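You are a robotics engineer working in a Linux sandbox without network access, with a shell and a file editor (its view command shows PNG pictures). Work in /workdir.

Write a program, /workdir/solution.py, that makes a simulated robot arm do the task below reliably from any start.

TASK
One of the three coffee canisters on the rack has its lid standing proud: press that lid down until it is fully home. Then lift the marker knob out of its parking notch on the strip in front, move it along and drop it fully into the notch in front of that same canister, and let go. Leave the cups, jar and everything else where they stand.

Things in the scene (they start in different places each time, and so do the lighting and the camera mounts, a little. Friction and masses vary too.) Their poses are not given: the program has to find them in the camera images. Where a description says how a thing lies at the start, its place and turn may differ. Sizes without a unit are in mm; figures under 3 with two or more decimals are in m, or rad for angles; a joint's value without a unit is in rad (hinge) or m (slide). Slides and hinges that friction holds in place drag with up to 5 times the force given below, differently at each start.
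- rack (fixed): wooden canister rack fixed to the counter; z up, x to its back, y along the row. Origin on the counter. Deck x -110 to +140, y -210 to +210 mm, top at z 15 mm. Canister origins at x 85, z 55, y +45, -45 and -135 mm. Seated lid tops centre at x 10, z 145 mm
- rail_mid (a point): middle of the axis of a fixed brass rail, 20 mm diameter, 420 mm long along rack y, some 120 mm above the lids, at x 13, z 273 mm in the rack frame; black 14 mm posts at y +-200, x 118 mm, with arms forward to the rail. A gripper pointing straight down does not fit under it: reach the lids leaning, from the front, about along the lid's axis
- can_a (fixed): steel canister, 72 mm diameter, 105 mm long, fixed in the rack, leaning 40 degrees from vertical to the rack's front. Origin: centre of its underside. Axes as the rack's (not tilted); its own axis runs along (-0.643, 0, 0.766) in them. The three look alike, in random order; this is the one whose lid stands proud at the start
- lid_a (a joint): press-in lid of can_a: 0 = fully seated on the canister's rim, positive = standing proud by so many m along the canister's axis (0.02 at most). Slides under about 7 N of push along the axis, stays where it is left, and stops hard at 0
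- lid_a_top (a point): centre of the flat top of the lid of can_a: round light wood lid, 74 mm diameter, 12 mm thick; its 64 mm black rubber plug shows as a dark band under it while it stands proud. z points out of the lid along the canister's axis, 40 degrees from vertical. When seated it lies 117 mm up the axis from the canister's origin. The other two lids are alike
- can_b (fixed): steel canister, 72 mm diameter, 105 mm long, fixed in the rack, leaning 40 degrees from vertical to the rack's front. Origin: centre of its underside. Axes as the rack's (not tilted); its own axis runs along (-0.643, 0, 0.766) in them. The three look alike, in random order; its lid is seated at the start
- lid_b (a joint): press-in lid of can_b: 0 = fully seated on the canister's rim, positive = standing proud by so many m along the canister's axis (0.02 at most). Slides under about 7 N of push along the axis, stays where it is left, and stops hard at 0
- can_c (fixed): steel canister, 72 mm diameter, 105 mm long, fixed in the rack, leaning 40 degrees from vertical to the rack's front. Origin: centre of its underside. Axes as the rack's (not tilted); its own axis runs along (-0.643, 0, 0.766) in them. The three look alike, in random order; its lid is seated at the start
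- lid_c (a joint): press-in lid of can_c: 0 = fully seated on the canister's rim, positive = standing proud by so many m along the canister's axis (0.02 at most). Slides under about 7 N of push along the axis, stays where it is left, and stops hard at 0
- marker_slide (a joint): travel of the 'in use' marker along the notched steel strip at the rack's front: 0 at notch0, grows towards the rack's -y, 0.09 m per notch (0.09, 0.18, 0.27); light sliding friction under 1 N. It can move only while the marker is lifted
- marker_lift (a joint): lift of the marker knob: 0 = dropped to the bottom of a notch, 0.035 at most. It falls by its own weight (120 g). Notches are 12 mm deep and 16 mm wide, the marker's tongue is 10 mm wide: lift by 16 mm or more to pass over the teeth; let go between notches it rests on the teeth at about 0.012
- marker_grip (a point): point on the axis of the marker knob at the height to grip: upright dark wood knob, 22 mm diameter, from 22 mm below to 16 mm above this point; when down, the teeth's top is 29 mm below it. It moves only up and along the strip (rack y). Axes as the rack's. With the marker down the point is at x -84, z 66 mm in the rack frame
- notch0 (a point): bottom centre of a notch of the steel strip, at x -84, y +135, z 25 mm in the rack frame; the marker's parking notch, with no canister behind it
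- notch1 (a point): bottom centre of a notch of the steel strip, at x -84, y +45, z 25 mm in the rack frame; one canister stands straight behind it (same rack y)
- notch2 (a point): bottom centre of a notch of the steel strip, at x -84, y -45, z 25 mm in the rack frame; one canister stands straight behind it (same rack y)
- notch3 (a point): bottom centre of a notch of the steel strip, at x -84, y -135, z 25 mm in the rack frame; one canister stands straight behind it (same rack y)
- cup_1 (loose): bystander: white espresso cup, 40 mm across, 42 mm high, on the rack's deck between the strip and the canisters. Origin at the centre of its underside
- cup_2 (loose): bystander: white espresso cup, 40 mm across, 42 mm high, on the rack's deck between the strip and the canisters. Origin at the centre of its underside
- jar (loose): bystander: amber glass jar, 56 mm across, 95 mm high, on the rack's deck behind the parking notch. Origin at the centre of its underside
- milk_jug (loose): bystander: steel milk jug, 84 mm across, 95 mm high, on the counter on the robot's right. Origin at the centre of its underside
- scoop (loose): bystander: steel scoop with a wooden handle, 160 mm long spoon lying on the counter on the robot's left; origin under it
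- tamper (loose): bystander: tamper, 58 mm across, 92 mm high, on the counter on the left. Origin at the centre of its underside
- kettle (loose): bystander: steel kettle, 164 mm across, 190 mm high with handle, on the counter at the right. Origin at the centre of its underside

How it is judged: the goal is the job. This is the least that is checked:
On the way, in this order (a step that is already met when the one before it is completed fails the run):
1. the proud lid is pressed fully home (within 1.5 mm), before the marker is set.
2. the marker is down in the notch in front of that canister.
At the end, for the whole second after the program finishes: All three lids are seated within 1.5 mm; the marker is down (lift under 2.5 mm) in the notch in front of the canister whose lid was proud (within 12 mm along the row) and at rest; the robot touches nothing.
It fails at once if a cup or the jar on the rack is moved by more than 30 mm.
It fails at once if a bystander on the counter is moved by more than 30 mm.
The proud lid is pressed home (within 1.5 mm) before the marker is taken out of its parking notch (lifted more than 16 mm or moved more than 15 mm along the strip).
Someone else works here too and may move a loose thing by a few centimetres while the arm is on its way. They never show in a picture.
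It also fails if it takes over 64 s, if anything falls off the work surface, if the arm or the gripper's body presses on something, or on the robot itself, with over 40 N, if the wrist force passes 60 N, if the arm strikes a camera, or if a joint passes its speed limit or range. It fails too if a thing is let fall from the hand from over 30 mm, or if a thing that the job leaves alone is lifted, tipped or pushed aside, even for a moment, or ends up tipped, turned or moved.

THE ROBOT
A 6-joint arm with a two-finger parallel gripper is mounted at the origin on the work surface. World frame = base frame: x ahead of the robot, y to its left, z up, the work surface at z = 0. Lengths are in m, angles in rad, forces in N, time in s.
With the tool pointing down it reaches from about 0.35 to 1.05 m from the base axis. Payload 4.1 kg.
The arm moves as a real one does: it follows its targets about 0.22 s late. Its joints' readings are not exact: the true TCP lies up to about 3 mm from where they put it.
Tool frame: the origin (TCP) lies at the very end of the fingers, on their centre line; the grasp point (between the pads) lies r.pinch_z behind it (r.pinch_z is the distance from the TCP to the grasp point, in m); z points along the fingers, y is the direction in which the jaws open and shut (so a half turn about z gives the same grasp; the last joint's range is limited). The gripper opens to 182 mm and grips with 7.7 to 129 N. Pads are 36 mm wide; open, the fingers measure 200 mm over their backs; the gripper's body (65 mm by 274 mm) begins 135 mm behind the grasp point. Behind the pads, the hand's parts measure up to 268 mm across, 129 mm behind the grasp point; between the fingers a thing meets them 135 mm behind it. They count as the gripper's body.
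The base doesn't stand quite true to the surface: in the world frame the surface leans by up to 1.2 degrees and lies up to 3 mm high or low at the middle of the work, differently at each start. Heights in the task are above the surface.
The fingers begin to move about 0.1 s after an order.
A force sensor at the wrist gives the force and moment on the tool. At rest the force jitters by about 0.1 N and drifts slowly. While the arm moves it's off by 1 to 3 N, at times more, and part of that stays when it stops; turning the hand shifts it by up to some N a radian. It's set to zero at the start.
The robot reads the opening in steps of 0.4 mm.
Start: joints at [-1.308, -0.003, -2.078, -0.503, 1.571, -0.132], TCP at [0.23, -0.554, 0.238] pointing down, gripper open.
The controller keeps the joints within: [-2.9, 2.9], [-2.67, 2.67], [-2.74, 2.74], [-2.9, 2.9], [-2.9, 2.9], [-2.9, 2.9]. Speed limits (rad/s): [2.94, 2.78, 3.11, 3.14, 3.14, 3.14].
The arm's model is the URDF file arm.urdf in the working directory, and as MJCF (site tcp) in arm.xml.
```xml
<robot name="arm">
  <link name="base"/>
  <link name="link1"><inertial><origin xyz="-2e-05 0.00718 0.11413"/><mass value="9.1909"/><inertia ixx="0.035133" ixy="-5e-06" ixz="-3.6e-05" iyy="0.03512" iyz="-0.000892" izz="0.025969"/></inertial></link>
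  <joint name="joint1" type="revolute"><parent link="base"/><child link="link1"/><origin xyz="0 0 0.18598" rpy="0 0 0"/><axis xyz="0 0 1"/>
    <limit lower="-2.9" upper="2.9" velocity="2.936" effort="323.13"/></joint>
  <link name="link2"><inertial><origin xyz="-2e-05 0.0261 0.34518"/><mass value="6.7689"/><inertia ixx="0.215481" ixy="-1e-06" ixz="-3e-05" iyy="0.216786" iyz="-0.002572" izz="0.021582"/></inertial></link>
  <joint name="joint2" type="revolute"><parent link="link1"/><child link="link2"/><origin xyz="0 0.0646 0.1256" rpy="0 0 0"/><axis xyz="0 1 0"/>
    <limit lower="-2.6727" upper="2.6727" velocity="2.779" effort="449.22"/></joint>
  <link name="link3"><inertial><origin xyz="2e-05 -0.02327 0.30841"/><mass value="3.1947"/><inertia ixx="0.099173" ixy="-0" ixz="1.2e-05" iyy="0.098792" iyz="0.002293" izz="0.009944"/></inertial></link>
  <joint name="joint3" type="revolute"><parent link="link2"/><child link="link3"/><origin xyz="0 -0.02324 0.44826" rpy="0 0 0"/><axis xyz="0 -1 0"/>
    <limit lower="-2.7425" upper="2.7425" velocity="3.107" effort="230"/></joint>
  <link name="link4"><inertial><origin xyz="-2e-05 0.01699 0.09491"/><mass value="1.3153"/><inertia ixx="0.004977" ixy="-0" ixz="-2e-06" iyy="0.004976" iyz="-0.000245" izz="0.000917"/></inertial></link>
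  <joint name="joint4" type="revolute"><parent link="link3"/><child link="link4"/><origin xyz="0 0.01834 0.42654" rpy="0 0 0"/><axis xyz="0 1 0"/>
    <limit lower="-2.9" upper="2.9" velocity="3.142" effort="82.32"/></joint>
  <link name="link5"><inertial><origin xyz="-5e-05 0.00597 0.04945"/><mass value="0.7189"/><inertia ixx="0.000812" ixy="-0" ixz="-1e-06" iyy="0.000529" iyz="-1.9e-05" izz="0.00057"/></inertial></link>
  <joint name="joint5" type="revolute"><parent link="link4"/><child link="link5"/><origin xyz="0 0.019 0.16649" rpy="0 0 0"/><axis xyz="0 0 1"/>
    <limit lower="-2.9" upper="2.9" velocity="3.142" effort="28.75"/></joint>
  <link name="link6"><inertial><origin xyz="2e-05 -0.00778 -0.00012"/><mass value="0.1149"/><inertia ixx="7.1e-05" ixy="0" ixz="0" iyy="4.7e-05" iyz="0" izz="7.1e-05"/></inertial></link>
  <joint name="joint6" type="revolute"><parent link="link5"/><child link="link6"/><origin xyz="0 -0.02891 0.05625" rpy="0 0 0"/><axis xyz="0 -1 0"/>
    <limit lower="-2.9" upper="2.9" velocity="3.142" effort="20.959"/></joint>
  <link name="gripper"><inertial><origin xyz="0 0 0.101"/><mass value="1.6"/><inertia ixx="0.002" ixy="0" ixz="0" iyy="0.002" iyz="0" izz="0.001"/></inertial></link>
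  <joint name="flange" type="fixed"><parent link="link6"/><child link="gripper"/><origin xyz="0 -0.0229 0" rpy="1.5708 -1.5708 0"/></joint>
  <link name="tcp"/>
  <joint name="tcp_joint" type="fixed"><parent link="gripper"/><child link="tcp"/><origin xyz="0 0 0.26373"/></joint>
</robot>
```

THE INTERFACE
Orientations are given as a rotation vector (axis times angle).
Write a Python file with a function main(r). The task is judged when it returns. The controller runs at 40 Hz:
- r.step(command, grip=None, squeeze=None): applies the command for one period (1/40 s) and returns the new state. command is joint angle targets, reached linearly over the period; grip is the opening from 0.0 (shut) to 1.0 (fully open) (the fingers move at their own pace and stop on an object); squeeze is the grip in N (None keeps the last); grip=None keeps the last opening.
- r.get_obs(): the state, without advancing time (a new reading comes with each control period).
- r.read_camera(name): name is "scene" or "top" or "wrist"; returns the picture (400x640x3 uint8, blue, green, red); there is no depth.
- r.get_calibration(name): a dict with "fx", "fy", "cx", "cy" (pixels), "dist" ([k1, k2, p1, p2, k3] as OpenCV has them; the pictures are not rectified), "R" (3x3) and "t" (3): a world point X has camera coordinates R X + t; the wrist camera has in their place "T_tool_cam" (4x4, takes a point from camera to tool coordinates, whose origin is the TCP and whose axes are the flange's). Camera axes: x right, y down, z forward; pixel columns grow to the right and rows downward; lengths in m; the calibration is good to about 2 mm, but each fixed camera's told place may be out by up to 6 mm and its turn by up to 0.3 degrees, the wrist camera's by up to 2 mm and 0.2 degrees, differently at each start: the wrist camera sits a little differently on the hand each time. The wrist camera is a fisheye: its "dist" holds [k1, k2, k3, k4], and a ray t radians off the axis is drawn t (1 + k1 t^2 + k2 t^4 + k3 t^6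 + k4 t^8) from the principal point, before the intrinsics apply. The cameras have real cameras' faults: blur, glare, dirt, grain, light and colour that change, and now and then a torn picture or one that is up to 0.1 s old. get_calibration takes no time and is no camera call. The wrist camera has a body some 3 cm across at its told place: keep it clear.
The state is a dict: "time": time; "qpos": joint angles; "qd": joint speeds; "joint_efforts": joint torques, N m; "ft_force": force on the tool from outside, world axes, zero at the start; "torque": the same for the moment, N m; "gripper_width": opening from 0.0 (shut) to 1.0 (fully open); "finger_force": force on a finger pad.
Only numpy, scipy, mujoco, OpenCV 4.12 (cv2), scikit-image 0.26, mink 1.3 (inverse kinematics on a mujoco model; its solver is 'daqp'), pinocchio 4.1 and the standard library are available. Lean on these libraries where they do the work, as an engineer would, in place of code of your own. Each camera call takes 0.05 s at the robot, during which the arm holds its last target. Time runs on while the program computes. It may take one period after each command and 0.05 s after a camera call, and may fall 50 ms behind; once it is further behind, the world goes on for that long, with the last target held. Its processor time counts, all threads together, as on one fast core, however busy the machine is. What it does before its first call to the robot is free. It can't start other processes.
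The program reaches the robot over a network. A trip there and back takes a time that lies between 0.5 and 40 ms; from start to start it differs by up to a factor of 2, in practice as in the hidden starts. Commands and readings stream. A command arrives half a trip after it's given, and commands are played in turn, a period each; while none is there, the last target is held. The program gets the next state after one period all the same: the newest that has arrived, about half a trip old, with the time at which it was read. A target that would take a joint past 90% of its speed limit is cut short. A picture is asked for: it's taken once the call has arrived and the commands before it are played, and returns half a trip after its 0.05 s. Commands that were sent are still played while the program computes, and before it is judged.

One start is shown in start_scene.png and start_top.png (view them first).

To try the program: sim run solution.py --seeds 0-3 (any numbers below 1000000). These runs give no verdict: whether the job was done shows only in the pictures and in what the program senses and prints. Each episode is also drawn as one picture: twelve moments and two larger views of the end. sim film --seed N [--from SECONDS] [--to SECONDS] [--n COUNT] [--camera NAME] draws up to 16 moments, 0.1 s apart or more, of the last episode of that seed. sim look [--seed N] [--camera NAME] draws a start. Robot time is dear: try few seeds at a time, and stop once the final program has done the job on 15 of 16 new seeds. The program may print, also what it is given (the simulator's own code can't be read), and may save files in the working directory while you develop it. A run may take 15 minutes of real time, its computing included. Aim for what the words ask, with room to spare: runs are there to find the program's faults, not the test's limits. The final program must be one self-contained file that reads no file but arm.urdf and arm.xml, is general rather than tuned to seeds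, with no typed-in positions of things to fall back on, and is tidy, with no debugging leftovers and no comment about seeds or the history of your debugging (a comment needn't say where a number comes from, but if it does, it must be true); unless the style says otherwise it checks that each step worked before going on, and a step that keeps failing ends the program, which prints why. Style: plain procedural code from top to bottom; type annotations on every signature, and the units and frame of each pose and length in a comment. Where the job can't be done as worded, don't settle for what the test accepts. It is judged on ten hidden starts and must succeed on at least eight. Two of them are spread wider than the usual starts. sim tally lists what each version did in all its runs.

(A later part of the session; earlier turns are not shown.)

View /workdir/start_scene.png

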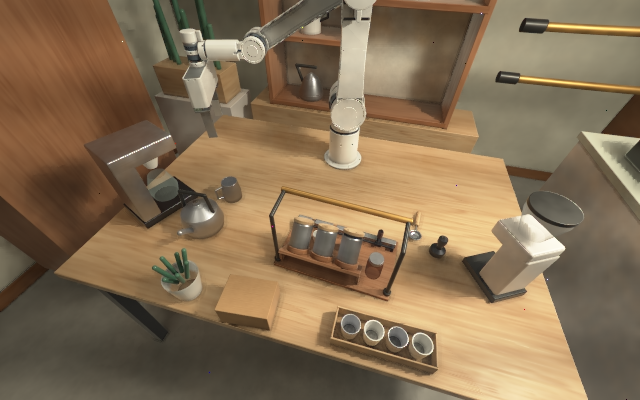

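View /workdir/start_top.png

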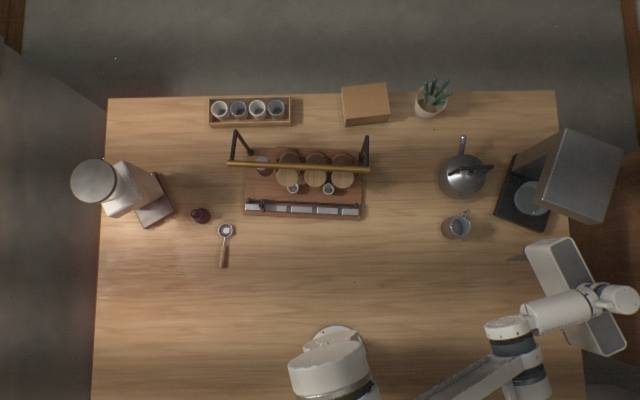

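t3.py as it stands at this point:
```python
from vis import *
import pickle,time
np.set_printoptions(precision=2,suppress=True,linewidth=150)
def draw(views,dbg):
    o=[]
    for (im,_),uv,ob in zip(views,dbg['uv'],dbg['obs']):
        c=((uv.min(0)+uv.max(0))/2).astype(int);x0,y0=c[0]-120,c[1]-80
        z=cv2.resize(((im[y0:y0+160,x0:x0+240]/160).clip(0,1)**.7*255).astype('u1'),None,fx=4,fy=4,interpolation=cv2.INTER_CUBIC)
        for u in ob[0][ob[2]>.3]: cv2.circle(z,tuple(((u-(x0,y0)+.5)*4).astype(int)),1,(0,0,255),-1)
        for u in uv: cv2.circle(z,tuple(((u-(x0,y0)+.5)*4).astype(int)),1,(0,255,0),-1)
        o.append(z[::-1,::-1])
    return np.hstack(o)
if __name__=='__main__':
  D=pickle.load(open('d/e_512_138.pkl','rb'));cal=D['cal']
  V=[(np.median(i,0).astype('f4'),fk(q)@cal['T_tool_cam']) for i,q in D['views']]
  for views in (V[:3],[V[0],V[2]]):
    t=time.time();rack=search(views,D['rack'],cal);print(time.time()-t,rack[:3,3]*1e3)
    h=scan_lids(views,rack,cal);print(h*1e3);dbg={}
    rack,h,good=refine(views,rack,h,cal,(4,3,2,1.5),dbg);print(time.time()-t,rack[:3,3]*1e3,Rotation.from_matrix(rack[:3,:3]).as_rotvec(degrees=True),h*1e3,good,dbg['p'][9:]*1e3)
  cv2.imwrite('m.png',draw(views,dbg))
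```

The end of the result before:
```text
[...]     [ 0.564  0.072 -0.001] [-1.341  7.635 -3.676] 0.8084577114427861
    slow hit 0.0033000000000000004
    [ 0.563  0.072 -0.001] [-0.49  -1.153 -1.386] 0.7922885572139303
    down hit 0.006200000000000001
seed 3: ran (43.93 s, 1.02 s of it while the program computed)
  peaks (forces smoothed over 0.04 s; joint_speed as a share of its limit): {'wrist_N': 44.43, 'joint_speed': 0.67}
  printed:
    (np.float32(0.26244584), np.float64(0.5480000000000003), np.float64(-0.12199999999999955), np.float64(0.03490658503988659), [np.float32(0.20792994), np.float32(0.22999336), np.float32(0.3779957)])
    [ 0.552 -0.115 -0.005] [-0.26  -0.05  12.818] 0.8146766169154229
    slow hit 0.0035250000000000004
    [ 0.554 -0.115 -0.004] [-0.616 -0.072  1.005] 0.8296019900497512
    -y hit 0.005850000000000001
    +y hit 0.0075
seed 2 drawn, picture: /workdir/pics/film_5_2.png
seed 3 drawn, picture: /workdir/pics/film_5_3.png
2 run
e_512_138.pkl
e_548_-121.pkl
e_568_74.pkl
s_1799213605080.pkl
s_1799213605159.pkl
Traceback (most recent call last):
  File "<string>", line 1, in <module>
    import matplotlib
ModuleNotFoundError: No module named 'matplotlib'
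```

```bash
cd /workdir; cat > t5.py <<'E'
from t3 import *
for f in ('d/e_568_74.pkl','d/e_548_-121.pkl'):
    D=pickle.load(open(f,'rb'));rack,h=D['fit'];Ri=np.linalg.inv(rack);last=None
    for i,(tag,q,o) in enumerate(D['log']):
        c=(Ri@fk(q))[:3,3];m=(Ri@fk(o['qpos']))[:3,3];F=Ri[:3,:3]@o['ft_force']
        if tag in('fast','slow','back'):
            if i%(2 if tag=='slow' else 6)==0 and not(tag=='slow' and F@LID_AXIS<0): print(tag,'%.2f %.2f %.2f F %.1f'%(o['time'],(c-[.0098,0,.1446])@LID_AXIS*1e3,(m-[.0098,0,.1446])@LID_AXIS*1e3,F@LID_AXIS),F.round(1))
        elif i%10==0: print(tag,c[1:]*1e3,m[1:]*1e3,F.round(1),'%.1f %.1f'%(o['gripper_width']*182,o['finger_force']))
E
python3 t5.py
```

```text
fast 13.17 13.52 13.72 F 1.0 [-1.8 -0.6 -0.2]
fast 13.32 12.77 13.61 F 0.8 [-1.7 -0.5 -0.4]
fast 13.47 12.02 13.13 F 0.9 [-2.1 -0.6 -0.5]
fast 13.62 11.27 12.42 F 0.8 [-1.6 -0.5 -0.4]
fast 13.77 10.52 11.69 F 0.2 [-1.5 -0.3 -1. ]
fast 13.92 9.77 11.07 F 11.7 [-7.3 -0.1  9.2]
fast 14.07 9.02 10.71 F 11.9 [-7.4 -0.8  9.3]
fast 14.22 8.27 10.19 F 11.8 [-6.5 -1.1 10. ]
fast 14.37 7.52 9.32 F 11.9 [-7.3 -2.2  9.4]
fast 14.52 6.77 8.58 F 11.9 [-7.3 -3.2  9.4]
fast 14.67 6.02 7.84 F 12.1 [-7.  -3.5 10. ]
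fast 14.82 5.27 7.10 F 12.1 [-7.4 -5.   9.6]
fast 14.97 4.52 6.36 F 12.2 [-7.3 -5.7  9.8]
fast 15.12 3.77 5.62 F 12.5 [-7.6 -6.4  9.9]
fast 15.27 3.02 4.88 F 12.3 [-7.4 -6.8  9.8]
fast 15.42 3.02 4.08 F 12.1 [-7.4 -0.9  9.6]
fast 15.57 3.02 3.70 F 12.5 [-7.7 -0.3  9.8]
fast 15.72 3.02 3.61 F 12.3 [-7.5 -0.9  9.8]
slow 15.82 2.95 3.59 F 12.3 [-7.6 -0.6  9.7]
slow 15.87 2.87 3.58 F 12.5 [-7.9 -0.3  9.7]
slow 15.92 2.80 3.58 F 12.7 [-8.  -0.6  9.8]
slow 15.97 2.72 3.55 F 12.1 [-7.5 -0.9  9.5]
slow 16.02 2.65 3.51 F 12.6 [-7.6 -1.  10.1]
slow 16.07 2.57 3.46 F 12.6 [-7.9 -0.6  9.8]
slow 16.12 2.50 3.40 F 12.6 [-7.7 -0.8 10. ]
slow 16.17 2.42 3.33 F 12.4 [-7.7 -0.7  9.7]
slow 16.22 2.35 3.26 F 12.5 [-7.7 -0.7  9.9]
slow 16.27 2.27 3.19 F 12.1 [-7.5 -0.7  9.5]
slow 16.32 2.20 3.12 F 12.3 [-7.6 -0.6  9.7]
slow 16.37 2.12 3.04 F 12.4 [-7.6 -0.7  9.8]
slow 16.42 2.05 2.97 F 12.5 [-7.6 -0.5  9.9]
slow 16.47 1.97 2.90 F 12.2 [-7.6 -0.8  9.5]
slow 16.52 1.90 2.82 F 12.2 [-7.5 -0.5  9.6]
slow 16.57 1.82 2.75 F 12.1 [-7.4 -0.5  9.7]
slow 16.62 1.75 2.67 F 12.3 [-8.  -0.4  9.3]
slow 16.67 1.67 2.59 F 11.9 [-7.6 -0.5  9.3]
slow 16.72 1.60 2.52 F 12.1 [-7.4 -0.4  9.6]
slow 16.77 1.52 2.45 F 12.0 [-7.4 -0.4  9.4]
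slow 16.82 1.45 2.37 F 12.2 [-7.7 -0.7  9.5]
slow 16.87 1.37 2.30 F 12.3 [-7.7 -0.9  9.6]
slow 16.92 1.30 2.22 F 12.1 [-7.4 -0.6  9.5]
slow 16.97 1.22 2.15 F 12.0 [-7.5 -0.7  9.4]
slow 17.02 1.15 2.07 F 12.0 [-7.4 -0.4  9.5]
slow 17.07 1.07 2.00 F 11.9 [-7.7 -0.1  9.1]
slow 17.12 1.00 1.92 F 12.0 [-7.6 -0.2  9.4]
slow 17.17 0.92 1.85 F 12.3 [-7.9 -0.4  9.4]
slow 17.22 0.85 1.78 F 12.2 [-7.7 -0.3  9.4]
slow 17.27 0.77 1.71 F 13.4 [-8.4 -0.4 10.5]
slow 17.32 0.70 1.68 F 16.3 [-10.2  -0.4  12.7]
slow 17.37 0.62 1.66 F 18.0 [-11.2  -0.4  14.1]
slow 17.42 0.55 1.65 F 19.4 [-12.   -0.4  15.3]
slow 17.47 0.47 1.63 F 21.1 [-13.2  -0.8  16.4]
slow 17.52 0.40 1.61 F 22.9 [-13.9  -0.7  18.2]
slow 17.57 0.32 1.59 F 24.4 [-15.   -0.6  19.2]
slow 17.62 0.25 1.58 F 26.3 [-16.2  -0.7  20.7]
slow 17.67 0.17 1.56 F 27.8 [-17.1  -0.9  21.9]
slow 17.72 0.10 1.55 F 29.6 [-18.1  -0.8  23.5]
slow 17.77 0.02 1.53 F 31.1 [-19.   -0.7  24.6]
slow 17.82 -0.05 1.51 F 32.8 [-19.9  -1.   26.1]
slow 17.87 -0.13 1.50 F 34.6 [-21.   -0.7  27.6]
slow 17.92 -0.20 1.48 F 36.8 [-22.4  -1.2  29.2]
slow 17.97 -0.28 1.46 F 38.0 [-23.1  -1.1  30.2]
slow 18.02 -0.32 1.45 F 40.2 [-24.5  -1.2  31.9]
slow 18.07 -0.32 1.43 F 41.8 [-25.5  -1.2  33.2]
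slow 18.12 -0.32 1.42 F 43.3 [-26.2  -1.2  34.5]
slow 18.17 -0.32 1.40 F 44.6 [-27.1  -1.2  35.4]
slow 18.22 -0.32 1.39 F 45.4 [-27.6  -1.   36. ]
slow 18.27 -0.32 1.39 F 45.8 [-28.1  -1.2  36.2]
slow 18.32 -0.32 1.39 F 45.5 [-27.6  -1.2  36.2]
slow 18.37 -0.32 1.39 F 46.1 [-27.9  -1.2  36.7]
slow 18.42 -0.32 1.39 F 46.1 [-28.2  -1.6  36.6]
slow 18.47 -0.32 1.38 F 46.6 [-28.2  -1.2  37.1]
back 18.57 0.06 1.38 F 46.2 [-28.1  -1.1  36.6]
back 18.72 0.81 1.38 F 46.1 [-28.2  -1.1  36.5]
back 18.87 1.56 1.39 F 46.3 [-28.1  -1.   36.8]
back 19.02 2.31 1.39 F 46.1 [-28.2  -1.1  36.5]
back 19.17 3.06 1.39 F 46.4 [-28.2  -1.3  36.9]
back 19.32 3.68 1.38 F 46.3 [-28.   -1.   36.9]
back 19.47 3.68 1.39 F 46.3 [-28.   -1.1  36.9]
back 19.62 3.68 1.38 F 46.3 [-28.4  -1.3  36.6]
back 19.77 3.68 1.43 F 36.4 [-24.9  -1.   26.6]
grip [135.    57.65] [135.03  57.72] [-1.2 -0.6 -0.3] 54.8 0.0
grip [135.    57.65] [134.72  57.69] [-3.6 -6.8  2.2] 21.5 20.0
grip [135.    57.65] [134.69  57.69] [-4.  -6.   2.4] 21.5 20.0
grip [135.    57.65] [134.69  57.69] [-4.  -5.8  2.5] 21.5 20.0
grip [135.    57.65] [134.69  57.69] [-4.  -6.   2.5] 21.5 20.0
lift [135.    58.65] [134.68  57.68] [-4.  -5.9  2.3] 21.5 20.0
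lift [135.    60.65] [134.69  57.69] [-4.1 -6.   2.3] 21.5 20.0
lift [135.    61.65] [134.69  57.69] [-4.  -6.   2.4] 21.5 20.0
lift [135.    61.65] [134.78  57.77] [-7.8 -9.  -1.5] 21.5 20.0
-y [134.62  61.65] [134.79  57.77] [-8.  -8.9 -1.4] 21.5 20.0
-y [133.87  61.65] [134.79  57.78] [-8.1 -8.8 -1.4] 21.5 20.0
-y [133.12  61.65] [134.63  57.68] [-12.3  -3.8   3.1] 21.5 20.0
-y [132.37  61.65] [134.57  57.59] [-15.   -2.2   7.6] 21.5 20.0
-y [131.62  61.65] [134.6   57.71] [-17.9  -3.    0.1] 21.5 20.0
-y [130.87  61.65] [134.59  57.85] [-21.9  -3.4  -1.4] 21.5 20.0
-y [130.12  61.65] [134.61  58.2 ] [-27.   -3.8  -1.3] 21.5 20.0
-y [129.37  61.65] [134.16  58.43] [-21.3   0.2  -1.6] 21.5 20.0
-y [128.62  61.65] [133.09  58.64] [-19.7   0.2  -1.6] 21.5 20.0
-y [127.87  61.65] [132.02  58.85] [-18.5   0.3  -1.3] 21.5 20.0
-y [127.12  61.65] [131.38  59.04] [-15.4   2.3  -2.6] 21.5 20.0
-y [127.05  61.65] [131.3   59.16] [-15.1   4.3  -2.7] 21.5 20.0
-y [127.05  61.65] [131.28  59.15] [-14.5   4.8  -2.8] 21.5 20.0
+y [127.72  61.65] [131.28  59.14] [-14.8   4.7  -2.7] 21.5 20.0
+y [128.47  61.65] [131.28  59.15] [-14.6   4.7  -2.8] 21.5 20.0
+y [129.22  61.65] [131.27  59.15] [-14.9   4.5  -2.6] 21.5 20.0
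+y [129.97  61.65] [131.28  59.15] [-14.7   4.5  -2.8] 21.5 20.0
+y [130.72  61.65] [131.28  59.15] [-14.4   4.5  -3. ] 21.5 20.0
+y [131.47  61.65] [131.27  59.15] [-14.3   4.5  -3. ] 21.5 20.0
+y [132.22  61.65] [131.27  59.15] [-14.7   4.4  -2.7] 21.5 20.0
+y [132.97  61.65] [131.27  59.15] [-14.7   4.3  -3. ] 21.5 20.0
+y [133.72  61.65] [131.39  59.49] [-20.7   0.2  -1.9] 21.5 20.0
+y [134.47  61.65] [131.41  59.17] [-21.3  -0.3  -1.2] 21.5 20.0
+y [135.22  61.65] [131.85  59.06] [-20.4  -0.8  -1.4] 21.5 20.0
+y [135.97  61.65] [133.35  58.95] [-21.5  -0.9  -1. ] 21.5 20.0
+y [136.72  61.65] [134.18  59.04] [-19.7  -0.9  -0.8] 21.5 20.0
+y [137.47  61.65] [134.56  59.04] [-19.1  -4.1  -1.4] 21.5 20.0
+y [138.    61.65] [134.65  59.06] [-19.3  -6.   -2. ] 21.5 20.0
+y [138.    61.65] [134.69  59.07] [-19.5  -7.3  -1.4] 21.5 20.0
-y2 [137.77  61.65] [134.69  59.06] [-19.3  -7.5  -1.4] 21.5 20.0
-y2 [137.02  61.65] [134.69  59.06] [-19.6  -7.6  -1.4] 21.5 20.0
-y2 [136.27  61.65] [134.7   59.06] [-19.4  -7.7  -1.3] 21.5 20.0
-y2 [135.52  61.65] [134.69  59.06] [-19.4  -7.6  -1.5] 21.5 20.0
-y2 [135.    61.65] [134.7   59.06] [-19.4  -7.6  -1.4] 21.5 20.0
-y2 [135.    61.65] [134.69  59.06] [-19.6  -7.7  -1.6] 21.5 20.0
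down [135.    61.35] [134.69  59.07] [-19.6  -7.6  -1.2] 21.5 20.0
down [135.    60.35] [134.69  59.07] [-19.7  -7.5  -1.8] 21.5 20.0
down [135.    59.35] [134.69  59.06] [-19.5  -7.5  -1.4] 21.5 20.0
down [135.    58.35] [134.69  59.06] [-19.4  -7.4  -1.4] 21.5 20.0
down [135.    57.35] [134.68  59.06] [-19.6  -7.5  -1.6] 21.5 20.0
down [135.    56.35] [134.77  58.44] [-23.5  -9.8  -1.1] 21.5 20.0
down [135.    55.35] [134.76  57.59] [-24.1  -9.5   4.8] 21.5 20.0
down [135.    55.35] [134.74  57.49] [-24.   -8.8  10.5] 21.5 20.0
down [135.    55.35] [134.78  57.47] [-26.2 -10.1  13. ] 21.5 20.0
open [135.    55.35] [136.62  56.68] [-1.5 -0.8 -0.3] 42.7 0.0
open [135.    55.35] [134.16  56.39] [-1.6 -1.2 -0.5] 54.4 0.0
open [135.    55.35] [134.92  55.56] [-1.8 -0.7 -0.4] 54.8 0.0
fast 13.12 18.70 18.90 F 0.3 [-0.9 -1.1 -0.3]
fast 13.27 17.95 18.80 F 0.1 [-0.6 -1.2 -0.4]
fast 13.42 17.20 18.32 F 0.2 [-0.7 -1.3 -0.3]
fast 13.57 16.45 17.61 F 0.2 [-0.6 -1.  -0.3]
fast 13.72 15.70 16.87 F 0.0 [-0.5 -1.3 -0.3]
fast 13.87 14.95 16.13 F 0.1 [-0.5 -1.2 -0.3]
fast 14.02 14.20 15.39 F 0.2 [-0.3 -1.2  0. ]
fast 14.17 13.45 14.64 F 0.3 [-0.6 -1.  -0.1]
fast 14.32 12.70 14.10 F 11.9 [-8.2 -1.4  8.7]
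fast 14.47 11.95 13.75 F 11.7 [-7.7 -1.8  8.8]
fast 14.62 11.20 13.21 F 12.1 [-8.  -1.8  9.1]
fast 14.77 10.45 12.30 F 11.9 [-8.8 -2.4  8.1]
fast 14.92 9.70 11.56 F 11.8 [-8.1 -1.9  8.6]
fast 15.07 8.95 10.81 F 11.8 [-8.1 -1.9  8.6]
fast 15.22 8.20 10.06 F 11.9 [-7.8 -1.9  8.9]
fast 15.37 7.45 9.30 F 11.9 [-7.5 -1.9  9.2]
fast 15.52 6.70 8.55 F 11.5 [-7.4 -1.8  8.8]
fast 15.67 5.95 7.81 F 11.6 [-7.1 -1.7  9.2]
fast 15.82 5.20 7.06 F 11.6 [-7.4 -1.7  8.9]
fast 15.97 4.45 6.30 F 11.8 [-7.5 -2.   9.1]
fast 16.12 3.70 5.55 F 11.8 [-7.7 -1.8  9. ]
fast 16.27 3.08 4.81 F 12.0 [-7.5 -1.7  9.4]
fast 16.42 3.08 4.11 F 12.1 [-7.8 -1.9  9.3]
fast 16.57 3.08 3.80 F 11.7 [-7.3 -1.7  9.2]
fast 16.72 3.08 3.72 F 11.7 [-7.5 -1.8  8.9]
slow 16.77 3.04 3.71 F 11.8 [-7.6 -1.8  9.1]
slow 16.82 2.96 3.71 F 12.0 [-7.8 -1.9  9.1]
slow 16.87 2.89 3.71 F 11.7 [-7.6 -1.8  8.8]
slow 16.92 2.81 3.69 F 11.9 [-7.8 -1.7  9. ]
slow 16.97 2.74 3.66 F 11.8 [-7.7 -1.9  9. ]
slow 17.02 2.66 3.61 F 12.0 [-7.6 -1.6  9.2]
slow 17.07 2.59 3.56 F 11.8 [-7.7 -1.6  9. ]
slow 17.12 2.51 3.49 F 11.5 [-7.3 -1.8  8.9]
slow 17.17 2.44 3.42 F 11.6 [-7.4 -1.6  9. ]
slow 17.22 2.36 3.35 F 11.8 [-7.4 -1.6  9.2]
slow 17.27 2.29 3.28 F 11.5 [-7.4 -1.7  8.8]
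slow 17.32 2.21 3.21 F 11.5 [-7.2 -1.5  9. ]
slow 17.37 2.14 3.13 F 11.9 [-7.6 -1.7  9.2]
slow 17.42 2.06 3.05 F 11.8 [-7.4 -1.6  9.3]
slow 17.47 1.99 2.98 F 11.9 [-7.6 -1.5  9.2]
slow 17.52 1.91 2.90 F 11.6 [-7.4 -1.4  9. ]
slow 17.57 1.84 2.83 F 11.6 [-7.4 -1.4  9. ]
slow 17.62 1.76 2.76 F 11.8 [-7.4 -1.6  9.2]
slow 17.67 1.69 2.68 F 11.6 [-7.2 -1.7  9. ]
slow 17.72 1.61 2.61 F 12.0 [-7.7 -1.4  9.2]
slow 17.77 1.54 2.53 F 11.6 [-7.2 -1.4  9.2]
slow 17.82 1.46 2.46 F 11.8 [-7.4 -1.4  9.2]
slow 17.87 1.39 2.38 F 11.7 [-7.4 -1.5  9.1]
slow 17.92 1.31 2.31 F 11.6 [-7.2 -1.3  9.1]
slow 17.97 1.24 2.23 F 11.8 [-7.2 -1.7  9.3]
slow 18.02 1.16 2.15 F 11.8 [-7.5 -1.7  9.2]
slow 18.07 1.09 2.08 F 12.0 [-7.3 -1.9  9.4]
slow 18.12 1.01 2.01 F 11.9 [-7.6 -1.8  9.2]
slow 18.17 0.94 1.93 F 11.6 [-7.1 -1.6  9.2]
slow 18.22 0.86 1.86 F 11.6 [-7.  -1.9  9.3]
slow 18.27 0.79 1.80 F 13.5 [-8.2 -1.9 10.8]
slow 18.32 0.71 1.78 F 15.3 [-9.5 -1.6 12. ]
slow 18.37 0.64 1.76 F 16.8 [-10.6  -1.6  13. ]
slow 18.42 0.56 1.74 F 18.1 [-11.5  -1.6  14. ]
slow 18.47 0.49 1.73 F 19.3 [-12.4  -1.5  14.8]
slow 18.52 0.41 1.71 F 21.0 [-13.4  -1.6  16.1]
slow 18.57 0.34 1.70 F 22.3 [-14.2  -1.3  17.2]
slow 18.62 0.26 1.68 F 23.7 [-15.2  -1.1  18.2]
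slow 18.67 0.19 1.67 F 25.0 [-16.2  -1.   19.1]
slow 18.72 0.11 1.65 F 26.8 [-17.4  -1.1  20.4]
slow 18.77 0.04 1.63 F 28.3 [-18.4  -0.8  21.5]
slow 18.82 -0.04 1.62 F 29.4 [-19.4  -0.9  22.1]
slow 18.87 -0.11 1.60 F 31.2 [-20.4  -0.9  23.6]
slow 18.92 -0.19 1.59 F 32.8 [-21.5  -0.7  24.8]
slow 18.97 -0.26 1.57 F 34.1 [-22.4  -0.3  25.7]
slow 19.02 -0.34 1.56 F 35.6 [-23.5  -0.2  26.8]
slow 19.07 -0.41 1.55 F 36.7 [-24.4  -0.4  27.5]
slow 19.12 -0.49 1.52 F 38.6 [-25.6  -0.1  28.8]
slow 19.17 -0.49 1.51 F 40.0 [-26.5  -0.3  30. ]
slow 19.22 -0.49 1.50 F 41.6 [-27.8   0.   31. ]
slow 19.27 -0.49 1.49 F 43.1 [-28.8   0.1  32.1]
slow 19.32 -0.49 1.48 F 43.7 [-28.9  -0.   32.7]
slow 19.37 -0.49 1.48 F 43.9 [-29.3   0.2  32.7]
slow 19.42 -0.49 1.47 F 44.2 [-29.3  -0.1  33.1]
slow 19.47 -0.49 1.47 F 44.3 [-29.5   0.4  33.1]
slow 19.52 -0.49 1.47 F 44.5 [-29.6   0.1  33.2]
slow 19.57 -0.49 1.47 F 44.4 [-29.8   0.3  33. ]
slow 19.62 -0.49 1.47 F 44.7 [-29.8   0.3  33.3]
back 19.72 0.01 1.47 F 44.4 [-29.4   0.3  33.3]
back 19.87 0.76 1.47 F 44.5 [-29.8   0.1  33.1]
back 20.02 1.51 1.47 F 44.5 [-29.6   0.3  33.2]
back 20.17 2.26 1.47 F 44.8 [-29.7   0.3  33.5]
back 20.32 3.01 1.46 F 44.5 [-29.8   0.2  33.1]
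back 20.47 3.51 1.47 F 44.5 [-29.7   0.2  33.1]
back 20.62 3.51 1.47 F 44.4 [-29.8   0.3  33. ]
back 20.77 3.51 1.47 F 44.6 [-30.1   0.4  33. ]
back 20.92 3.51 1.47 F 44.7 [-29.9   0.4  33.3]
grip [135.    57.65] [134.99  57.69] [-0.  -1.  -0.1] 44.6 0.0
grip [135.    57.65] [134.46  57.68] [-1.  -2.   1.5] 21.5 20.0
grip [135.    57.65] [134.46  57.68] [-0.8 -2.   1.7] 21.5 20.0
grip [135.    57.65] [134.46  57.68] [-1.  -1.9  1.8] 21.5 20.0
grip [135.    57.65] [134.45  57.68] [-0.8 -1.9  1.7] 21.5 20.0
lift [135.    59.25] [134.46  57.68] [-1.  -1.7  1.3] 21.5 20.0
lift [135.    61.25] [134.45  57.68] [-1.8 -1.7  1.2] 21.5 20.0
lift [135.    61.65] [134.44  58.93] [-2.5 -1.3 -1.9] 21.5 20.0
lift [135.    61.65] [134.43  61.15] [-3.1 -2.  -1.7] 21.5 20.0
-y [134.4   61.65] [134.44  61.52] [-2.5 -2.2 -1.8] 21.5 20.0
-y [133.65  61.65] [134.46  61.57] [-1.9 -2.6 -1.7] 21.5 20.0
-y [132.9   61.65] [134.6  61.6] [-1.2 -6.4 -1.9] 21.5 20.0
-y [132.15  61.65] [134.68  61.62] [-1.5 -7.9 -1.9] 21.5 20.0
-y [131.4   61.65] [134.67  61.63] [-2.2 -7.5 -1.5] 21.5 20.0
-y [130.65  61.65] [134.47  61.83] [-3.5 -1.7 -2.1] 21.5 20.0
-y [129.9   61.65] [132.41  62.  ] [-1.7  1.1 -1.9] 21.5 20.0
-y [129.15  61.65] [131.11  62.02] [-2.2  6.6 -2.4] 21.5 20.0
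-y [129.08  61.65] [131.03  62.08] [-4.5  9.2 -4.5] 21.5 20.0
-y [129.08  61.65] [131.03  62.12] [-2.1  9.  -6.3] 21.5 20.0
+y [129.75  61.65] [131.03  62.12] [-2.1  9.  -6.2] 21.5 20.0
+y [130.5   61.65] [131.03  62.11] [-2.6  8.8 -6.3] 21.5 20.0
+y [131.25  61.65] [131.03  62.12] [-2.3  8.9 -6.2] 21.5 20.0
+y [132.    61.65] [131.02  62.12] [-2.1  9.1 -6.4] 21.5 20.0
+y [132.75  61.65] [131.02  62.12] [-2.3  8.6 -6.1] 21.5 20.0
+y [133.5   61.65] [131.01  62.12] [-2.6  8.6 -6.5] 21.5 20.0
+y [134.25  61.65] [131.01  62.12] [-2.3  8.3 -6. ] 21.5 20.0
+y [135.    61.65] [131.23  62.03] [ 0.9  0.5 -1.1] 21.5 20.0
+y [135.75  61.65] [133.63  61.98] [ 0.6 -3.7 -1.5] 21.5 20.0
+y [136.5   61.65] [134.68  61.87] [ 3.9 -8.7 -1.1] 21.5 20.0
+y [136.65  61.65] [134.77  61.82] [  6.2 -11.2  -1.2] 21.5 20.0
+y [136.65  61.65] [134.8  61.8] [  6.5 -11.7  -1.2] 21.5 20.0
-y2 [136.05  61.65] [134.79  61.8 ] [  6.4 -11.7  -1.5] 21.5 20.0
-y2 [135.3   61.65] [134.8  61.8] [  6.6 -11.6  -1.3] 21.5 20.0
-y2 [134.55  61.65] [134.79  61.8 ] [  6.8 -12.   -1.4] 21.5 20.0
-y2 [133.8   61.65] [134.79  61.8 ] [  6.9 -12.   -1.3] 21.5 20.0
-y2 [133.65  61.65] [134.79  61.8 ] [  6.7 -11.6  -1.3] 21.5 20.0
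-y2 [133.65  61.65] [134.8  61.8] [  6.7 -11.6  -1.2] 21.5 20.0
down [133.65  60.85] [134.8  61.8] [  6.4 -11.5  -1.2] 21.5 20.0
down [133.65  59.85] [134.81  61.8 ] [  6.4 -11.5  -1.1] 21.5 20.0
down [133.65  58.85] [134.75  61.71] [ 0.8 -9.8 -1.3] 21.5 20.0
down [133.65  57.85] [134.72  61.63] [-3.9 -9.  -1.4] 21.5 20.0
down [133.65  56.85] [134.67  61.56] [-8.4 -7.9 -1.3] 21.5 20.0
down [133.65  55.85] [134.65  60.94] [-11.2  -6.8  -1.4] 21.5 20.0
down [133.65  54.85] [134.64  60.01] [-13.1  -6.5  -1.3] 21.5 20.0
down [133.65  53.85] [134.62  59.16] [-15.1  -5.9  -1.4] 21.5 20.0
down [133.65  53.65] [134.6   58.37] [-16.8  -5.4  -1.5] 21.5 20.0
down [133.65  53.65] [134.6   58.17] [-17.4  -5.2  -1.7] 21.5 20.0
open [133.65  53.65] [134.29  57.97] [ 0.3 -1.3  0.2] 31.7 0.0
open [133.65  53.65] [135.35  56.32] [-0.2 -1.  -0.2] 54.4 0.0
open [133.65  53.65] [133.88  54.1 ] [-0.3 -1.2 -0. ] 54.8 0.0
```

```bash
cd /workdir; cat > t6.py <<'E'
from t3 import *
np.set_printoptions(precision=1,suppress=True,linewidth=190,formatter={'float':lambda x:'%6.1f'%x})
for f in ('d/e_548_-121.pkl',):
    D=pickle.load(open(f,'rb'));rack,h=D['fit'];Ri=np.linalg.inv(rack);last=None
    for i,(tag,q,o) in enumerate(D['log']):
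        if i%(16 if tag in('fast','slow','grip') else 6)==0:
            fk(o['qpos']);mujoco.mj_forward(MODEL,ARM.data)
            print('%5s %.2f'%(tag,o['time']),(q-o['qpos'])*1e3,o['joint_efforts']-ARM.data.qfrc_bias,o['qd'][:4]*1e3,o['ft_force'])
E
python3 t6.py
```

```text
 fast 13.12 [   0.2    0.3    0.1   -0.2    0.2    0.2] [  29.2   24.7   17.9   -5.5    2.3    1.2] [   0.0    1.0    0.5   -1.0] [  -0.9   -1.1   -0.3]
 fast 13.52 [   1.3    1.8    1.0   -1.5    0.7    1.3] [  29.4   25.0   17.9   -5.5    2.2    1.2] [   1.5    9.5    3.2   -4.4] [  -0.4   -1.4   -0.1]
 fast 13.92 [   1.4    1.9    1.0   -1.5    0.7    1.4] [  29.3   25.0   17.9   -5.5    2.3    1.2] [   7.5    6.8    6.7   -4.1] [  -0.4   -1.2   -0.1]
 fast 14.32 [   1.5    2.1    0.9   -2.1    0.7    1.3] [  31.1   27.9   17.5   -6.3    2.3    1.2] [   6.2    1.5    4.6    3.2] [  -8.2   -1.7    8.6]
 fast 14.72 [   1.9    2.6    0.9   -3.2    0.8    1.4] [  31.7   28.8   17.7   -7.3    2.3    1.2] [   5.2    6.6    4.5  -11.2] [  -8.4   -2.0    8.5]
 fast 15.12 [   1.9    2.6    0.9   -3.2    0.7    1.4] [  31.6   29.1   17.5   -7.4    2.3    1.2] [   6.9    5.2    5.3   -4.5] [  -7.8   -2.2    8.7]
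 fast 15.52 [   1.9    2.6    0.9   -3.1    0.8    1.3] [  31.5   29.1   17.4   -7.4    2.3    1.2] [   2.7    7.9    3.3   -9.5] [  -7.4   -2.1    8.7]
 fast 15.92 [   1.9    2.6    0.9   -3.1    0.8    1.3] [  31.5   29.2   17.4   -7.4    2.3    1.2] [   9.5    5.1    2.2   -9.5] [  -7.4   -2.1    8.9]
 fast 16.32 [   1.4    2.0    0.6   -2.7    0.7    0.9] [  31.5   29.1   17.3   -7.4    2.3    1.2] [   3.4    7.2    7.4   -4.6] [  -7.6   -1.9    9.2]
 fast 16.72 [   0.5    0.7   -0.2   -1.6    0.2    0.0] [  31.3   28.9   17.2   -7.3    2.3    1.2] [   0.5    2.5   -3.5   -0.2] [  -7.5   -2.1    8.9]
 slow 17.12 [   0.8    1.2    0.1   -2.0    0.4    0.4] [  31.3   29.1   17.3   -7.3    2.3    1.2] [  -0.1    3.1    3.2   -1.9] [  -7.3   -2.1    8.8]
 slow 17.52 [   0.9    1.2    0.1   -2.0    0.4    0.4] [  31.3   29.1   17.3   -7.3    2.3    1.2] [   4.0    2.1    6.3   -0.4] [  -7.4   -1.7    8.9]
 slow 17.92 [   0.9    1.2    0.1   -2.0    0.4    0.4] [  31.3   29.1   17.3   -7.3    2.3    1.2] [   3.3    0.2    1.4   -2.9] [  -7.2   -1.6    9.0]
 slow 18.32 [   0.9    1.3    0.1   -2.2    0.4    0.4] [  31.9   30.0   17.2   -7.5    2.3    1.2] [   1.0   -0.6    1.3    0.6] [  -9.6   -2.0   11.9]
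 slow 18.72 [   1.4    1.9    0.2   -3.1    0.6    0.4] [  33.8   33.7   17.8   -8.4    2.4    1.2] [   3.6   -1.4   -1.1   -1.7] [ -17.6   -1.8   20.2]
 slow 19.12 [   1.8    2.6    0.4   -4.0    0.7    0.5] [  35.7   37.4   18.3   -9.2    2.4    1.2] [  -2.0    0.8    1.3   -0.8] [ -25.9   -1.1   28.6]
 slow 19.52 [   1.7    2.4    0.2   -4.1    0.6    0.1] [  36.6   39.1   18.6   -9.7    2.5    1.2] [   0.7    0.0    1.7   -1.8] [ -30.0   -0.9   32.9]
 back 19.72 [   1.2    1.6   -0.2   -3.5    0.3   -0.4] [  36.4   38.8   18.5   -9.7    2.5    1.2] [   0.7   -1.0    2.0   -1.9] [ -29.8   -0.8   33.0]
 back 19.87 [   0.3    0.4   -0.9   -2.5   -0.1   -1.3] [  33.8   33.8   17.3   -9.1    2.4    1.1] [  -2.8    1.6   -3.2    0.3] [ -30.1   -1.0   32.8]
 back 20.02 [  -0.5   -0.8   -1.6   -1.6   -0.5   -2.1] [  30.2   26.8   15.3   -8.3    2.3    0.8] [  -0.5   -1.1    0.9    3.0] [ -29.9   -0.8   32.9]
 back 20.17 [  -1.4   -2.0   -2.3   -0.7   -0.9   -2.9] [  26.5   19.3   13.1   -7.3    2.1    0.5] [   1.7   -0.7    1.4    1.1] [ -30.0   -0.8   33.2]
 back 20.32 [  -2.2   -3.2   -3.0    0.2   -1.4   -3.7] [  22.6   11.6   10.8   -6.2    1.9    0.2] [   0.7    1.8   -3.3   -1.9] [ -30.1   -0.9   32.7]
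 back 20.47 [  -2.8   -4.0   -3.4    0.8   -1.6   -4.3] [  18.8    3.9    8.6   -5.1    1.8   -0.1] [  -2.7    1.5   -1.3   -0.6] [ -30.0   -0.9   32.8]
 back 20.62 [  -2.8   -4.0   -3.4    0.8   -1.6   -4.3] [  16.7   -0.4    7.2   -4.4    1.6   -0.4] [   3.8    2.6   -0.9   -0.6] [ -30.1   -0.8   32.7]
 back 20.77 [  -2.7   -4.0   -3.4    0.8   -1.6   -4.3] [  16.2   -1.5    6.8   -4.1    1.6   -0.5] [  -2.6   -2.0    0.8   -3.0] [ -30.4   -0.7   32.7]
 back 20.92 [  -2.8   -4.0   -3.4    0.8   -1.6   -4.3] [  16.1   -1.8    6.6   -4.0    1.6   -0.5] [   1.6    0.7   -0.7    0.5] [ -30.2   -0.7   33.0]
 grip 30.08 [   0.0    0.1    0.0   -0.0   -0.0   -0.0] [  29.7   23.9   17.4   -5.5    2.1    1.2] [   0.5   -0.1   -0.8    0.1] [  -0.0   -1.0   -0.1]
 grip 30.48 [   0.0    0.0   -0.2   -0.0   -1.6   -0.0] [  29.7   24.4   16.7   -5.5    1.5    1.2] [  -1.7   -2.7    0.9    1.5] [  -0.8   -2.1    1.7]
 grip 30.88 [   0.0    0.0   -0.2   -0.0   -1.6   -0.0] [  29.7   24.9   16.7   -5.5    1.5    1.2] [  -1.0   -0.3   -1.8    2.3] [  -0.8   -2.0    1.7]
 lift 31.46 [   0.0   -1.2    0.3    1.7   -1.6   -0.0] [  29.7   24.9   16.8   -5.3    1.5    1.2] [  -0.3   -3.4    1.6   -5.6] [  -0.6   -2.0    1.7]
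 lift 31.61 [   0.0   -3.1    1.0    4.3   -1.6   -0.0] [  29.7   16.4   18.2   -3.7    1.3    1.2] [  -0.6   -1.1    0.6    0.9] [  -0.6   -1.9    1.6]
 lift 31.76 [  -0.0   -4.9    1.8    6.9   -1.7   -0.0] [  29.6    0.4   21.0    0.2    0.9    1.2] [  -0.7   -0.6   -0.5   -2.2] [  -1.0   -1.9    1.5]
 lift 31.91 [  -0.0   -6.1    1.7    7.9   -1.7   -0.1] [  29.5  -21.8   21.8    4.2    0.5    1.1] [   3.2   -0.8    8.6   18.8] [  -4.0   -1.2   -2.1]
 lift 32.06 [  -0.0   -5.1    0.2    4.4   -1.7   -0.0] [  29.4  -29.6   18.8    5.1    0.1    1.2] [   0.4  -22.4    4.5   26.2] [  -2.4   -1.4   -1.9]
 lift 32.21 [  -0.0   -2.0   -0.1    1.8   -1.7   -0.0] [  29.4  -24.9   19.2    4.9   -0.3    1.1] [  -0.7  -15.9   -3.0    7.9] [  -2.9   -1.9   -1.8]
 lift 32.36 [  -0.0   -0.6   -0.1    0.8   -1.7   -0.0] [  29.3  -25.6   19.0    5.0   -0.8    1.1] [   1.3   -9.2    6.1    5.5] [  -3.2   -2.1   -2.1]
   -y 32.51 [  -1.4   -0.1   -0.1    0.6   -2.3   -1.3] [  27.8  -26.2   18.9    5.1   -1.2    1.1] [  -1.3   -0.4    3.5    5.2] [  -2.9   -2.2   -1.8]
   -y 32.66 [  -2.8    0.0   -0.0    0.5   -2.9   -2.5] [  21.4  -26.2   18.8    5.4   -1.8    0.7] [  -1.0   -1.3    0.1   -0.4] [  -2.1   -2.5   -2.0]
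   -y 32.81 [  -4.2    0.1   -0.0    0.5   -3.5   -3.8] [  11.4  -25.9   18.7    5.6   -2.6   -0.1] [   3.1    0.2   -0.2    2.1] [  -1.8   -2.6   -1.7]
   -y 32.96 [  -5.5    0.2   -0.0    0.5   -3.8   -5.0] [  -2.2  -25.4   18.7    5.9   -3.4   -1.1] [   0.8   -0.7    1.7    3.1] [  -1.1   -4.3   -1.8]
   -y 33.11 [  -6.8    0.2    0.0    0.5   -4.2   -3.9] [ -18.9  -24.6   18.6    6.1   -4.1   -1.2] [  -1.7   -4.5    1.4   -1.4] [  -0.9   -6.3   -1.6]
   -y 33.26 [  -8.2    0.3    0.0    0.6   -4.5   -3.9] [ -25.2  -24.1   18.7    6.3   -4.2   -1.3] [  -3.1   -1.3    0.1    1.4] [  -0.9   -8.0   -1.5]
   -y 33.41 [  -9.6    0.4    0.1    0.7   -5.1   -3.9] [ -31.5  -23.7   18.8    6.3   -4.5   -1.2] [  -0.2   -1.2    3.0   -1.5] [  -0.9   -8.0   -1.9]
   -y 33.56 [ -10.3    0.5    0.1    0.8   -4.8   -4.0] [ -28.4  -23.2   18.9    6.4   -4.2   -1.3] [ -15.3   -0.3    2.6   -4.4] [  -2.0   -7.6   -1.5]
   -y 33.71 [  -9.7    0.5    0.1    0.3   -2.7   -3.9] [ -30.5  -22.5   19.1    5.9   -3.5   -1.3] [ -15.5   -3.4   -2.1    0.1] [  -1.1   -4.7   -2.0]
   -y 33.86 [  -7.4    0.6    0.2   -0.3    1.2   -3.0] [ -31.5  -20.2   19.4    5.2   -1.9   -1.3] [ -28.1   -0.4    0.6    2.4] [  -1.5    0.2   -1.7]
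   -y 34.01 [  -4.7    0.7    0.2   -0.4    2.2   -2.4] [ -31.4  -17.8   19.8    4.9   -1.0   -1.3] [ -20.9   -0.1   -1.2    2.7] [  -2.0    1.2   -2.0]
   -y 34.16 [  -3.0    0.8    0.3   -0.3    1.6   -2.2] [ -31.2  -14.9   20.3    4.6   -0.6   -1.3] [ -15.5    3.9   -1.3    2.0] [  -1.6    1.1   -1.8]
   -y 34.31 [  -2.7    0.8    0.4   -0.2    2.2   -2.2] [ -33.9  -13.2   20.7    4.6   -0.1   -1.3] [ -13.8   -1.6   -1.5    4.0] [  -2.5    6.5   -2.4]
   -y 34.46 [  -1.8    0.8    0.4   -0.2    3.6   -1.2] [ -34.4  -12.7   20.8    4.7    0.3   -1.3] [  -8.2    2.6    4.7   -1.5] [  -4.2    8.1   -3.4]
   -y 34.61 [  -1.1    0.8    0.4   -0.4    4.5   -0.5] [ -34.8  -12.6   20.9    4.0    0.4   -1.3] [  -4.7   -0.6   -1.5    9.8] [  -3.2    8.5   -5.5]
   -y 34.76 [  -0.9    0.8    0.4   -0.6    4.7   -0.3] [ -34.8  -12.5   20.8    4.3    0.5   -1.3] [   0.7   -1.7   -4.0    0.6] [  -2.2    8.8   -6.6]
   +y 34.91 [  -0.2    0.8    0.4   -0.6    5.1    0.4] [ -34.8  -12.5   20.9    4.4    0.5   -1.3] [   2.6    3.0    0.7   -1.0] [  -2.6    8.9   -6.4]
   +y 35.06 [   1.2    0.7    0.3   -0.7    5.7    1.6] [ -31.2  -12.8   20.8    4.3    0.6   -1.1] [   0.5   -0.5    2.8    1.6] [  -2.3    8.9   -6.2]
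   +y 35.21 [   2.6    0.6    0.3   -0.8    6.3    2.8] [ -25.5  -13.2   20.7    4.2    0.8   -0.7] [   1.8    0.8    0.7   -0.9] [  -2.5    8.7   -6.5]
   +y 35.36 [   3.9    0.5    0.2   -0.9    6.9    4.1] [ -19.3  -13.7   20.6    4.1    1.0   -0.3] [   1.8    3.2   -2.1   -0.5] [  -2.8    8.9   -6.3]
   +y 35.51 [   5.3    0.5    0.2   -1.0    7.5    5.3] [ -13.1  -14.3   20.4    4.0    1.3    0.2] [  -1.9   -1.9   -0.3   -1.7] [  -2.4    8.9   -6.3]
   +y 35.66 [   6.7    0.4    0.2   -1.1    8.1    6.6] [  -6.8  -14.7   20.3    3.9    1.5    0.7] [  -1.8   -0.4   -0.6    0.4] [  -2.5    8.8   -6.3]
   +y 35.81 [   8.0    0.3    0.1   -1.2    8.7    7.8] [  -0.4  -15.2   20.2    3.8    1.7    1.2] [  -0.9    0.3   -2.3    0.1] [  -2.3    9.0   -6.4]
   +y 35.96 [   9.4    0.2    0.1   -1.3    9.2    7.7] [   5.9  -15.7   20.1    3.6    2.0    1.1] [   0.1    2.6   -2.7   -1.3] [  -2.7    8.7   -6.2]
   +y 36.11 [  10.8    0.2    0.1   -1.4    9.8    7.8] [  12.2  -16.1   20.0    3.5    2.2    1.2] [  -2.1    0.3    1.7    0.0] [  -2.4    8.6   -6.5]
   +y 36.26 [  12.2    0.1    0.1   -1.5   10.4    7.9] [  18.5  -16.6   19.9    3.4    2.4    1.2] [   0.8   -2.3    3.1    0.4] [  -2.9    8.4   -6.2]
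   +y 36.41 [  13.5    0.0    0.1   -1.6   11.0    8.0] [  24.9  -17.0   19.8    3.3    2.7    1.2] [  -0.8    2.5    1.0   -0.8] [  -2.8    8.3   -6.2]
   +y 36.56 [  14.9   -0.0    0.0   -1.7   11.6    8.0] [  31.2  -17.5   19.8    3.2    3.0    1.2] [   0.7   -2.7    0.5    2.4] [  -2.5    8.2   -6.0]
   +y 36.71 [  15.3   -0.1   -0.0   -1.7   11.4    8.2] [  28.2  -17.9   19.7    3.1    2.8    1.3] [  10.0   -2.3    1.9   -0.2] [  -2.0    1.8   -4.0]
   +y 36.86 [  12.3   -0.1   -0.2   -1.7    5.9    5.6] [  32.5  -18.2   19.5    1.9    2.2    1.3] [  45.3   -0.8   -1.6   -3.6] [   3.1   -2.0   -0.6]
   +y 37.01 [   7.0   -0.2   -0.9   -1.8    1.5    3.8] [  30.9  -18.7   15.7    0.7    1.5    1.2] [  40.5   -0.1   -1.4    2.9] [  -0.0   -4.0   -1.2]
   +y 37.16 [   3.7   -0.2   -1.0   -1.9    0.7    2.9] [  31.0  -19.5   13.8   -0.6    1.0    1.2] [  23.8    1.1    1.1   -1.4] [   1.7   -5.7   -1.5]
   +y 37.31 [   2.9   -0.3   -1.0   -1.9   -1.6    2.7] [  33.1  -20.0   13.1   -1.1    0.3    1.2] [   6.7    1.6   -0.2   -1.7] [   4.3   -8.6   -1.0]
   +y 37.46 [   2.1   -0.3   -1.1   -1.9   -3.0    1.9] [  34.1  -20.4   13.1   -1.2   -0.1    1.2] [   5.0    0.2   -1.2   -2.8] [   5.7  -10.3   -0.9]
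   +y 37.61 [   1.3   -0.3   -1.1   -1.9   -4.1    1.2] [  34.3  -20.5   13.1   -1.3   -0.3    1.2] [   2.8   -1.2    0.6   -0.6] [   6.6  -11.3   -1.2]
   +y 37.76 [   1.1   -0.3   -1.1   -1.9   -4.4    0.9] [  34.6  -20.6   13.1   -1.3   -0.4    1.2] [   4.4    0.2    1.7    2.1] [   7.2  -11.4   -1.4]
  -y2 37.91 [   0.6   -0.2   -1.1   -1.8   -4.7    0.4] [  34.7  -20.6   13.0   -1.3   -0.4    1.2] [  -0.6   -1.4    0.8    0.3] [   7.0  -11.5   -1.1]
  -y2 38.06 [  -0.8   -0.2   -1.1   -1.7   -5.3   -0.9] [  31.8  -20.4   13.1   -1.3   -0.5    1.1] [  -1.1   -3.3    2.6    2.2] [   6.8  -11.5   -1.4]
  -y2 38.21 [  -2.2   -0.1   -1.1   -1.6   -5.9   -2.1] [  26.2  -20.1   13.1   -1.2   -0.6    0.8] [   0.6    1.9   -2.7   -0.9] [   7.2  -11.4   -1.3]
  -y2 38.36 [  -3.6   -0.1   -1.0   -1.6   -6.5   -3.4] [  20.1  -19.7   13.1   -1.1   -0.9    0.3] [  -0.1    1.1   -2.5   -3.0] [   7.0  -11.6   -0.9]
  -y2 38.51 [  -4.9   -0.0   -1.0   -1.5   -7.1   -4.6] [  13.8  -19.3   13.2   -1.0   -1.1   -0.2] [   0.8    2.2    1.0    0.1] [   7.2  -11.7   -1.3]
  -y2 38.66 [  -6.3    0.0   -1.0   -1.4   -7.7   -5.8] [   7.5  -18.9   13.2   -0.9   -1.3   -0.7] [   1.3    1.4    0.0   -0.6] [   7.3  -11.5   -1.3]
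  -y2 38.81 [  -7.7    0.1   -1.0   -1.3   -8.3   -7.1] [   1.1  -18.5   13.3   -0.8   -1.6   -1.1] [  -0.3   -2.1   -1.1   -1.9] [   7.3  -11.8   -1.2]
  -y2 38.96 [  -8.1    0.1   -1.0   -1.3   -8.5   -6.3] [  -4.9  -18.1   13.4   -0.7   -1.8   -1.1] [  -3.6    2.6   -0.0    1.0] [   6.8  -10.9   -1.3]
  -y2 39.11 [  -8.1    0.2   -1.0   -1.3   -8.5   -5.7] [  -6.9  -17.9   13.4   -0.7   -2.0   -1.2] [   2.7   -2.4    1.5   -3.4] [   6.8  -11.0   -1.1]
  -y2 39.26 [  -8.1    0.1   -1.0   -1.3   -8.5   -5.4] [  -7.4  -17.9   13.4   -0.7   -2.0   -1.2] [  -1.4   -0.6   -2.3    1.2] [   7.2  -11.1   -1.1]
 down 39.41 [  -8.1    0.5   -1.1   -1.7   -8.5   -5.3] [  -7.5  -17.9   13.5   -0.6   -2.0   -1.2] [  -2.7   -1.0   -1.0    1.9] [   7.2  -10.8   -1.3]
 down 39.56 [  -8.1    1.4   -1.5   -3.0   -8.5   -5.3] [  -7.5  -15.4   13.0   -1.1   -2.0   -1.2] [   1.5   -0.6   -1.5   -0.3] [   6.8  -11.3   -1.2]
 down 39.71 [  -8.1    2.3   -1.9   -4.3   -8.5   -5.3] [  -7.5  -10.3   12.0   -2.2   -2.0   -1.2] [  -0.3    0.5   -1.1    1.6] [   6.9  -11.3   -1.1]
 down 39.86 [  -8.1    3.2   -2.2   -5.6   -8.5   -5.3] [  -7.5   -4.6   10.8   -3.6   -2.0   -1.2] [   0.3   -1.2   -3.0   -3.8] [   7.1  -11.2   -1.0]
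 down 40.01 [  -8.1    4.1   -2.5   -6.2   -8.4   -5.3] [  -7.5    1.3    9.6   -4.0   -2.0   -1.2] [  -1.2    1.6    0.6   -3.0] [   2.1  -10.0   -1.3]
 down 40.16 [  -8.1    5.0   -2.9   -7.0   -8.4   -5.3] [  -7.4    7.2    8.3   -5.0   -2.0   -1.2] [   0.7    1.9   -1.9    0.2] [  -0.8   -9.6   -1.1]
 down 40.31 [  -8.1    6.0   -3.2   -7.9   -8.4   -5.3] [  -7.4   13.2    7.1   -5.9   -2.0   -1.2] [  -1.1    0.7   -1.9   -4.6] [  -3.5   -9.1   -1.5]
 down 40.46 [  -8.1    6.9   -3.5   -8.8   -8.4   -5.3] [  -7.4   19.1    5.9   -6.9   -2.0   -1.2] [  -3.5    0.7   -1.2   -3.7] [  -5.9   -8.4   -1.3]
 down 40.61 [  -8.1    7.8   -3.8   -9.7   -8.4   -5.3] [  -7.3   25.1    4.7   -7.9   -2.0   -1.2] [   0.9    0.9   -2.0   -5.7] [  -9.1   -7.8   -1.5]
 down 40.76 [  -8.1    8.0   -4.2  -10.3   -8.4   -5.3] [  -7.3   21.7    3.5   -8.4   -2.0   -1.2] [   3.1   13.2   -2.7   -7.6] [ -10.8   -7.4   -1.3]
 down 40.91 [  -8.1    7.7   -4.5  -10.6   -8.4   -5.3] [  -7.3   20.9    2.3   -8.7   -2.0   -1.2] [  -1.6    7.8    1.3  -10.3] [ -11.5   -6.9   -1.3]
 down 41.06 [  -8.1    7.6   -4.8  -11.0   -8.3   -5.2] [  -7.3   20.9    1.1   -9.2   -2.0   -1.2] [  -0.7    6.5    3.4   -3.7] [ -12.9   -7.0   -1.4]
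 down 41.21 [  -8.1    7.6   -5.2  -11.4   -8.3   -5.2] [  -7.2   20.6   -0.1   -9.7   -2.1   -1.2] [   1.5    8.8   -0.5   -4.8] [ -14.0   -6.6   -1.6]
 down 41.36 [  -8.1    7.5   -5.5  -11.9   -8.3   -5.2] [  -7.2   20.2   -1.3  -10.2   -2.0   -1.2] [   1.2    7.3   -0.6   -6.6] [ -15.1   -6.4   -1.8]
 down 41.51 [  -8.1    6.6   -5.5  -11.1   -8.3   -5.2] [  -7.2   19.4   -2.3  -10.6   -2.0   -1.1] [   0.8    9.0   -0.4   -3.8] [ -16.6   -6.2   -1.6]
 down 41.66 [  -8.1    6.0   -5.5  -10.7   -8.3   -5.2] [  -7.2   19.3   -2.6  -10.7   -2.0   -1.1] [   1.1    3.8    0.3    0.5] [ -16.9   -5.8   -1.6]
 down 41.81 [  -8.1    5.9   -5.5  -10.5   -8.3   -5.2] [  -7.2   19.6   -2.7  -10.8   -2.0   -1.2] [  -2.0   -1.3   -3.6   -0.9] [ -17.1   -5.8   -1.8]
 open 41.96 [  -8.1    5.9   -5.5  -10.5   -8.3   -5.2] [  -7.2   19.6   -2.7  -10.9   -2.0   -1.1] [  -1.8    2.4    2.4    0.6] [ -17.2   -5.9   -1.7]
 open 42.11 [  -8.1    6.0   -5.8   -4.7   -7.5   -4.6] [ -17.2   29.9   -7.8   -5.5   -2.4   -1.2] [  -0.3    0.9    1.4  -14.2] [  -0.2   -1.7   -0.3]
 open 42.26 [  -8.1    3.7   -5.7   -2.4   -3.3   -2.2] [ -37.0   24.2  -19.1   -5.4   -2.1   -1.2] [  -6.0   22.8    0.0  -12.6] [  -0.5   -1.3   -0.4]
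 open 42.41 [  -4.4    1.2   -3.8   -1.1   -1.7   -1.2] [ -30.1   22.6  -18.3   -5.4   -2.1   -1.2] [ -29.7    8.4  -23.0   -4.6] [   0.1   -0.9   -0.1]
 open 42.56 [  -1.4    0.3   -1.2   -0.6   -0.9   -0.6] [ -29.4   23.4  -17.6   -5.4   -2.1   -1.2] [  -9.9    3.4   -8.9   -2.3] [  -0.2   -1.2   -0.0]
```

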